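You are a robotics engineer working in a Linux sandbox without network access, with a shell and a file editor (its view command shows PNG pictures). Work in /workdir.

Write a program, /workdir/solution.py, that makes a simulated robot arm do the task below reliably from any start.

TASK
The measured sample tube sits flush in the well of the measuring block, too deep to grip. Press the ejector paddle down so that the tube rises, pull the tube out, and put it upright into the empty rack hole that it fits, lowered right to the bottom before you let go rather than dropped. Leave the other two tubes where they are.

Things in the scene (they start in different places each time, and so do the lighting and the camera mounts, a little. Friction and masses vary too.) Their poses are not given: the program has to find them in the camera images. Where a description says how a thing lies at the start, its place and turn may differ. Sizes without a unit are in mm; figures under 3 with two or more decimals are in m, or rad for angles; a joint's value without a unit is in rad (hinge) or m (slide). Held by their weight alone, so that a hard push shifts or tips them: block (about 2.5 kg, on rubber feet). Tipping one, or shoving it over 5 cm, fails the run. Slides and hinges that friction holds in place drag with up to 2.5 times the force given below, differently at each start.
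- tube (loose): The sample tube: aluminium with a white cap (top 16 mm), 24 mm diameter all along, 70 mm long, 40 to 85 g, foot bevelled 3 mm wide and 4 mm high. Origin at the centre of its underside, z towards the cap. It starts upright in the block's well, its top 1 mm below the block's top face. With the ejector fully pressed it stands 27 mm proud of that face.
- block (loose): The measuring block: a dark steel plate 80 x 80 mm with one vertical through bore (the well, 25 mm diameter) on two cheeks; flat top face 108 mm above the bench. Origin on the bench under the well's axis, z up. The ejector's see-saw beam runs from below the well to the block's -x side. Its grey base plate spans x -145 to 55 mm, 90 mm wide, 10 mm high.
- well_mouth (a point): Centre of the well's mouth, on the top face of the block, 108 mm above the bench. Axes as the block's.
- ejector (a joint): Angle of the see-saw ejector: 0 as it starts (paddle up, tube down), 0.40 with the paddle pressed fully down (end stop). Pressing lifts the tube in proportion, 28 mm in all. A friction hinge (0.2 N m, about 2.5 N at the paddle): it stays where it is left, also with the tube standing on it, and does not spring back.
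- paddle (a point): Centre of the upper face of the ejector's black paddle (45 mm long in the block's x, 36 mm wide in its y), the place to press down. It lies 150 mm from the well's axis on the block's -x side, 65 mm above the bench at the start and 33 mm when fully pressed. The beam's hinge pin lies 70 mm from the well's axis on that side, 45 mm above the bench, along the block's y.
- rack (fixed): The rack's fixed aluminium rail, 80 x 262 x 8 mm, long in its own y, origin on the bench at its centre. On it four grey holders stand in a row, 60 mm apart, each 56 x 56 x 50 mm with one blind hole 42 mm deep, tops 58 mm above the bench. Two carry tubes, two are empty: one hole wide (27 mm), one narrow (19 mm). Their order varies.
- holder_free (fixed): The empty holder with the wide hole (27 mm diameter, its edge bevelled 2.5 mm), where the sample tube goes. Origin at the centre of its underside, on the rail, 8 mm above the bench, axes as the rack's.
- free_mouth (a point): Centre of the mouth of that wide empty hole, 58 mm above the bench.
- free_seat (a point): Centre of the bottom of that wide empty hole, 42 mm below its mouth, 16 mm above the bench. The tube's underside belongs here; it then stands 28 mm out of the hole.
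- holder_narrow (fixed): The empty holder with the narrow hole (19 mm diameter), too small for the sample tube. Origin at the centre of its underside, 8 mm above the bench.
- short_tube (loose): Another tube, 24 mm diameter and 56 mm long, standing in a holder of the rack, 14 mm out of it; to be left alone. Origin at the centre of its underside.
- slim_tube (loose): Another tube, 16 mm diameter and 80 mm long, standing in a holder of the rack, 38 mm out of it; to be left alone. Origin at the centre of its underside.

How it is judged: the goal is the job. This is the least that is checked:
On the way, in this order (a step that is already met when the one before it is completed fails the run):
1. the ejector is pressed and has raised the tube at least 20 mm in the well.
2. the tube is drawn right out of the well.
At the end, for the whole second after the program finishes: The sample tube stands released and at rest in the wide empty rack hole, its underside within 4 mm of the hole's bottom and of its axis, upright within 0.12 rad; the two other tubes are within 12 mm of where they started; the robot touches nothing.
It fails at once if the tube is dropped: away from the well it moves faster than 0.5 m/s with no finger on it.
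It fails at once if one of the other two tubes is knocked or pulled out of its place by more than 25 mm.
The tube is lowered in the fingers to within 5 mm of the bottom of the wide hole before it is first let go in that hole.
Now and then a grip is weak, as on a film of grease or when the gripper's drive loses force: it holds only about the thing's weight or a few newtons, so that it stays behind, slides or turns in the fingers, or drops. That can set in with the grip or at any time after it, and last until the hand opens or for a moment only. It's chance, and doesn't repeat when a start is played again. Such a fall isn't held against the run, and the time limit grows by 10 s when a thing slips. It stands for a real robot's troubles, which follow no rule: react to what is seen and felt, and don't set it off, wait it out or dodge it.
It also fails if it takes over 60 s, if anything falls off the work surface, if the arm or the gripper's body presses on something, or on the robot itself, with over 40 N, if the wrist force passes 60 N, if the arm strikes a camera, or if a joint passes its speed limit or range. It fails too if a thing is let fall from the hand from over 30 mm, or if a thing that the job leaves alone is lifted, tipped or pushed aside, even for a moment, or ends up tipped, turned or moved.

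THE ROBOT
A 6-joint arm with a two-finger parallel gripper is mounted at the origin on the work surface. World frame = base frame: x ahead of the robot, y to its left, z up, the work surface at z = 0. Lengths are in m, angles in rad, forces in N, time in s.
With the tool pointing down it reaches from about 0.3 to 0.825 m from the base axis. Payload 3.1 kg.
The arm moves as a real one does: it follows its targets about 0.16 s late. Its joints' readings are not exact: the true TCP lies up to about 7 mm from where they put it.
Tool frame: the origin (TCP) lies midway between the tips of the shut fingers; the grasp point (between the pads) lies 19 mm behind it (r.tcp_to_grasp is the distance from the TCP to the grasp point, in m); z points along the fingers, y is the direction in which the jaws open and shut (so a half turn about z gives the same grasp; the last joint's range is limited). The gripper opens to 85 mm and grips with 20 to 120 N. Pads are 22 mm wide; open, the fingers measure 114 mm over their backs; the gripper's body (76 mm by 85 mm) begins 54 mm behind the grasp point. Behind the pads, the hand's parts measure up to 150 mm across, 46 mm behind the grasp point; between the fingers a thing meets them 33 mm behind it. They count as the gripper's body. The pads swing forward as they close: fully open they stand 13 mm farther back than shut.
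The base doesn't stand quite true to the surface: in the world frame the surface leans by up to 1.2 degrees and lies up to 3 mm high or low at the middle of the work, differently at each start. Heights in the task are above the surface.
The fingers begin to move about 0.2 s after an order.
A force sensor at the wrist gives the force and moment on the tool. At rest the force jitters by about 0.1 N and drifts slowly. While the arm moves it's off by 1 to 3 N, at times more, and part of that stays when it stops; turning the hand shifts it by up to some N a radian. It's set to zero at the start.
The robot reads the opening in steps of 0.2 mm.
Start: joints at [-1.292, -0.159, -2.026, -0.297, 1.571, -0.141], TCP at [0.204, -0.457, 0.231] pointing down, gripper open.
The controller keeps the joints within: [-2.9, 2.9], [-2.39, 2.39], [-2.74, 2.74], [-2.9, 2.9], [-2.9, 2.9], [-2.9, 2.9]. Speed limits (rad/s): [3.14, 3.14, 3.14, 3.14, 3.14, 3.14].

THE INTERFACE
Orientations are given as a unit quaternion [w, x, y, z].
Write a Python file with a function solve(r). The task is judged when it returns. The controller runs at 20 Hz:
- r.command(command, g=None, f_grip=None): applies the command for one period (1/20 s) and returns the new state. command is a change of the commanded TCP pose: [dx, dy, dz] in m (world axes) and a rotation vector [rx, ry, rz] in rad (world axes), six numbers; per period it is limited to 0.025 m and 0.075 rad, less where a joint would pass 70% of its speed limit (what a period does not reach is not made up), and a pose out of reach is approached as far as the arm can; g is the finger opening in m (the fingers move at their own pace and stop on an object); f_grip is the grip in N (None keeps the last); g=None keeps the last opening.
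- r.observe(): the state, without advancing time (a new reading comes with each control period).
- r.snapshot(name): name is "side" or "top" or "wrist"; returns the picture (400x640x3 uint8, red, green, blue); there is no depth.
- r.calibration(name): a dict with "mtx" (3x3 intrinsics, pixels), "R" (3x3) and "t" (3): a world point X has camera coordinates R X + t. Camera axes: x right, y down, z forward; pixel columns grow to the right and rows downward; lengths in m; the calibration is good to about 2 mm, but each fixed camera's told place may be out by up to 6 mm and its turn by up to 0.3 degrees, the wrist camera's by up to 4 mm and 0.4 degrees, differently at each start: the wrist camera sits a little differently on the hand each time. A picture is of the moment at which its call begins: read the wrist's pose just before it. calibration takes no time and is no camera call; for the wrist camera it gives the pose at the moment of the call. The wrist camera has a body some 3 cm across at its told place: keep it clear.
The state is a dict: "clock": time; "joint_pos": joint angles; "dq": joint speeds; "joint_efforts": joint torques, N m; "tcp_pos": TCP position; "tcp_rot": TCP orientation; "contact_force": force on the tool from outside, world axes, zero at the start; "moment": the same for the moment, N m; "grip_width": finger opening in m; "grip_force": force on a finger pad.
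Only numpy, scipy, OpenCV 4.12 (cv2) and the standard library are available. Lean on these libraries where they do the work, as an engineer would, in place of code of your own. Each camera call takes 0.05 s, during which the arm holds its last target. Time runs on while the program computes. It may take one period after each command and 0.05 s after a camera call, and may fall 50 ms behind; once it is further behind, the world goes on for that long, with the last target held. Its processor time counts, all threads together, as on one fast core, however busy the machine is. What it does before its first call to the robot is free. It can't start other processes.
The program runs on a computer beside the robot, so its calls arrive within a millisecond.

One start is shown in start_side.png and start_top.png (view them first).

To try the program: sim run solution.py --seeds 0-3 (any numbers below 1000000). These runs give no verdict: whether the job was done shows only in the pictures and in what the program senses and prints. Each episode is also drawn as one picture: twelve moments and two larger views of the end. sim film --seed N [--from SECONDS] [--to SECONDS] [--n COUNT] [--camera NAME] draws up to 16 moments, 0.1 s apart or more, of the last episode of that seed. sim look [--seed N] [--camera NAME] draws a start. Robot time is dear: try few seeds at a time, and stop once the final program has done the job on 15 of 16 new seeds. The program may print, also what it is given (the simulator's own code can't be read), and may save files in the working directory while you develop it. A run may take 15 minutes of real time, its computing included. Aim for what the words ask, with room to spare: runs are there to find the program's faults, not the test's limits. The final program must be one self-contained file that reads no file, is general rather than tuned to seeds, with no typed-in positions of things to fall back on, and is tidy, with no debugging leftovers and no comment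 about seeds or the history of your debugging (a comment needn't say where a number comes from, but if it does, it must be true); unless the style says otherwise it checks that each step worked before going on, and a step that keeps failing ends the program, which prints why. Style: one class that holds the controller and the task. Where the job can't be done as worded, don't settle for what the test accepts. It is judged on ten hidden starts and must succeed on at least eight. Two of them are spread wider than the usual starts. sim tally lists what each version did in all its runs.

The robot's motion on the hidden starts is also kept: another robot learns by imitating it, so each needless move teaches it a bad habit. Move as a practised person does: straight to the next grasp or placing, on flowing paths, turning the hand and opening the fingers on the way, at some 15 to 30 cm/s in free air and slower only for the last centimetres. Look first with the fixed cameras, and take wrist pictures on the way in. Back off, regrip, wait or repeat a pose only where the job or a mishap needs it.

View /workdir/start_side.png

View /workdir/start_top.png

```bash
cd /workdir; ls -la; sim --help; sim run --help; sim look --help; sim film --help; nproc; python -V; python -c "import cv2,scipy,numpy;print(cv2.__version__,scipy.__version__,numpy.__version__)"
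```

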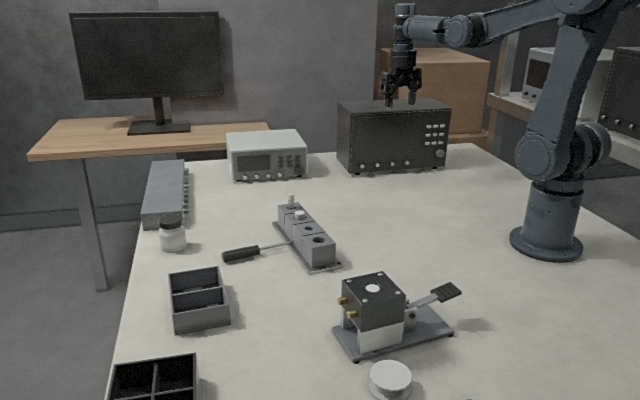

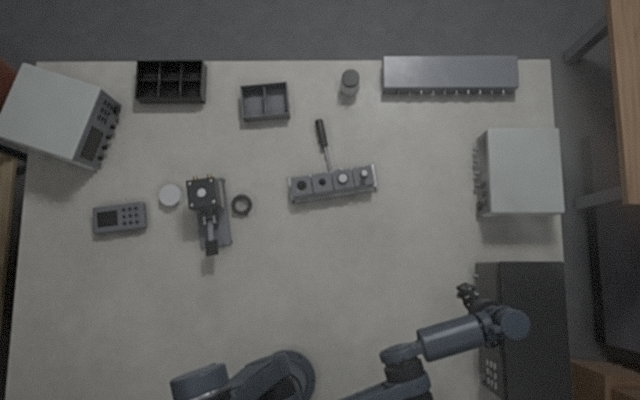

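```text
total 680
drwxr-xr-x  3 agent agent   4096 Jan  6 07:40 .
drwxr-xr-x 23 root  root    4096 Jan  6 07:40 ..
drwxr-xr-x  2 agent agent   4096 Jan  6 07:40 pics
-rw-r--r--  1 agent agent 336623 Jan  1  1970 start_side.png
-rw-r--r--  1 agent agent 342124 Jan  1  1970 start_top.png
usage: sim [-h] {run,look,film,tally} ...

positional arguments:
  {run,look,film,tally}

options:
  -h, --help            show this help message and exit
usage: sim run [-h] [--seeds SEEDS] [--film] program

positional arguments:
  program

options:
  -h, --help     show this help message and exit
  --seeds SEEDS
  --film
usage: sim look [-h] [--seed SEED] [--camera CAMERA]

options:
  -h, --help       show this help message and exit
  --seed SEED
  --camera CAMERA
usage: sim film [-h] [--seed SEED] [--from START] [--to STOP] [--n N]
                [--camera CAMERA]

options:
  -h, --help       show this help message and exit
  --seed SEED
  --from START
  --to STOP
  --n N
  --camera CAMERA
4
Python 3.13.15
4.12.0 1.16.1 2.3.5
```

```bash
cd /workdir; for s in 0 1 2; do for c in side top wrist; do sim look --seed $s --camera $c; done; done; ls pics; sim tally
mkdir -p data
cat > grab.py <<'E'
import numpy as np, pickle, time, os
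def solve(r):
    d={'st':r.observe()}
    for c in ('side','top','wrist'):
        d[c]=(r.snapshot(c), r.calibration(c))
    n=len([f for f in os.listdir('/workdir/data') if f.startswith('g')])
    pickle.dump(d,open(f'/workdir/data/g{n}.pkl','wb'))
    print(n,d['st'],[d[c][1] for c in ('side','top','wrist')], r.tcp_to_grasp, dir(r))
E
sim run grab.py --seeds 0
```

```text
picture: /workdir/pics/look_1.png
picture: /workdir/pics/look_2.png
picture: /workdir/pics/look_3.png
picture: /workdir/pics/look_4.png
picture: /workdir/pics/look_5.png
picture: /workdir/pics/look_6.png
picture: /workdir/pics/look_7.png
picture: /workdir/pics/look_8.png
picture: /workdir/pics/look_9.png
look_1.png
look_2.png
look_3.png
look_4.png
look_5.png
look_6.png
look_7.png
look_8.png
look_9.png
no runs yet
seed 0: ran (1.45 s)
  peaks (forces smoothed over 0.04 s; joint_speed as a share of its limit): {'wrist_N': 0.06, 'joint_speed': 0.0}
  printed:
    0 {'clock': 0.0, 'joint_pos': array([-1.2902626 , -0.15849385, -2.03289363, -0.2892829 ,  1.57303786,
           -0.14100771]), 'dq': array([ 0.00050145, -0.0013386 , -0.0020511 , -0.00131684, -0.00151998,
           -0.00011771]), 'joint_efforts': array([-8.56417153e-02, -2.33311729e+01,  1.82136207e+01, -4.41999260e+00,
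           -1.69351885e-03,  2.04704085e-03]), 'tcp_pos': array([ 0.20398459, -0.45219729,  0.2260491 ]), 'tcp_rot': array([-0.00554359,  0.83936845, -0.54351457, -0.00466833]), 'contact_force': array([0., 0., 0.]), 'moment': array([-2.98052229e-05, -4.19369008e-04,  2.53680674e-04]), 'grip_force': 0.0, 'grip_width': 0.085306} [{'mtx': array([[495.86388738,   0.        , 317.68591058],
           [  0.        , 495.86388738, 201.52238165],
           [  0.        ,   0.        ,   1.        ]]), 'R': array([[-0.97659747,  0.21395341,  0.02193908],
           [ 0.07084392,  0.41631856, -0.90645463],
           [-0.20307271, -0.88368705, -0.42173295]]), 't': array([0.53376353, 0.10048627, 1.17179888])}, {'mtx': array([[471.72771803,   0.        , 324.30541021],
           [  0.        , 471.72771803, 200.94707805],
           [  0.        ,   0.        ,   1.        ]]), 'R': array([[-0.0073151 , -0.99992632, -0.00968761],
           [-0.98718044,  0.00876585, -0.15936733],
           [ 0.15944051,  0.00839763, -0.98717182]]), 't': array([-0.12906603,  0.52607482,  1.29201778])}, {'mtx': array([[308.25922679,   0.        , 313.86463056],
           [  0.        , 308.25922679, 200.08651406],
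           [  0.        ,   0.        ,   1.        ]]), 'R': array([[-0.91282834, -0.40832176, -0.00421389],
           [-0.38785797,  0.86376043,  0.32168946],
           [-0.12771301,  0.29528165, -0.94683585]]), 't': array([-0.01079488,  0.42672445,  0.53410663])}] 0.0187 ['PlanningError', '__class__', '__delattr__', '__dict__', '__dir__', '__doc__', '__eq__', '__format__', '__ge__', '__getattribute__', '__getstate__', '__gt__', '__hash__', '__init__', '__init_subclass__', '__le__', '__lt__', '__module__', '__ne__', '__new__', '__reduce__', '__reduce_ex__', '__repr__', '__setattr__', '__sizeof__', '__str__', '__subclasshook__', '__weakref__', 'calibration', 'command', 'observe', 'snapshot', 'tcp_to_grasp']
1 run
```

```bash
cd /workdir; ls data pics; python -c "
import cv2,numpy as np
I=[cv2.imread(f'pics/look_{i}.png') for i in range(1,10)]
print(I[0].shape)
cv2.imwrite('m.png',np.vstack([np.hstack(I[i:i+3]) for i in (0,3,6)]))"
```

View /workdir/m.png

```text
data:
g0.pkl

pics:
look_1.png
look_2.png
look_3.png
look_4.png
look_5.png
look_6.png
look_7.png
look_8.png
look_9.png
(400, 640, 3)
```

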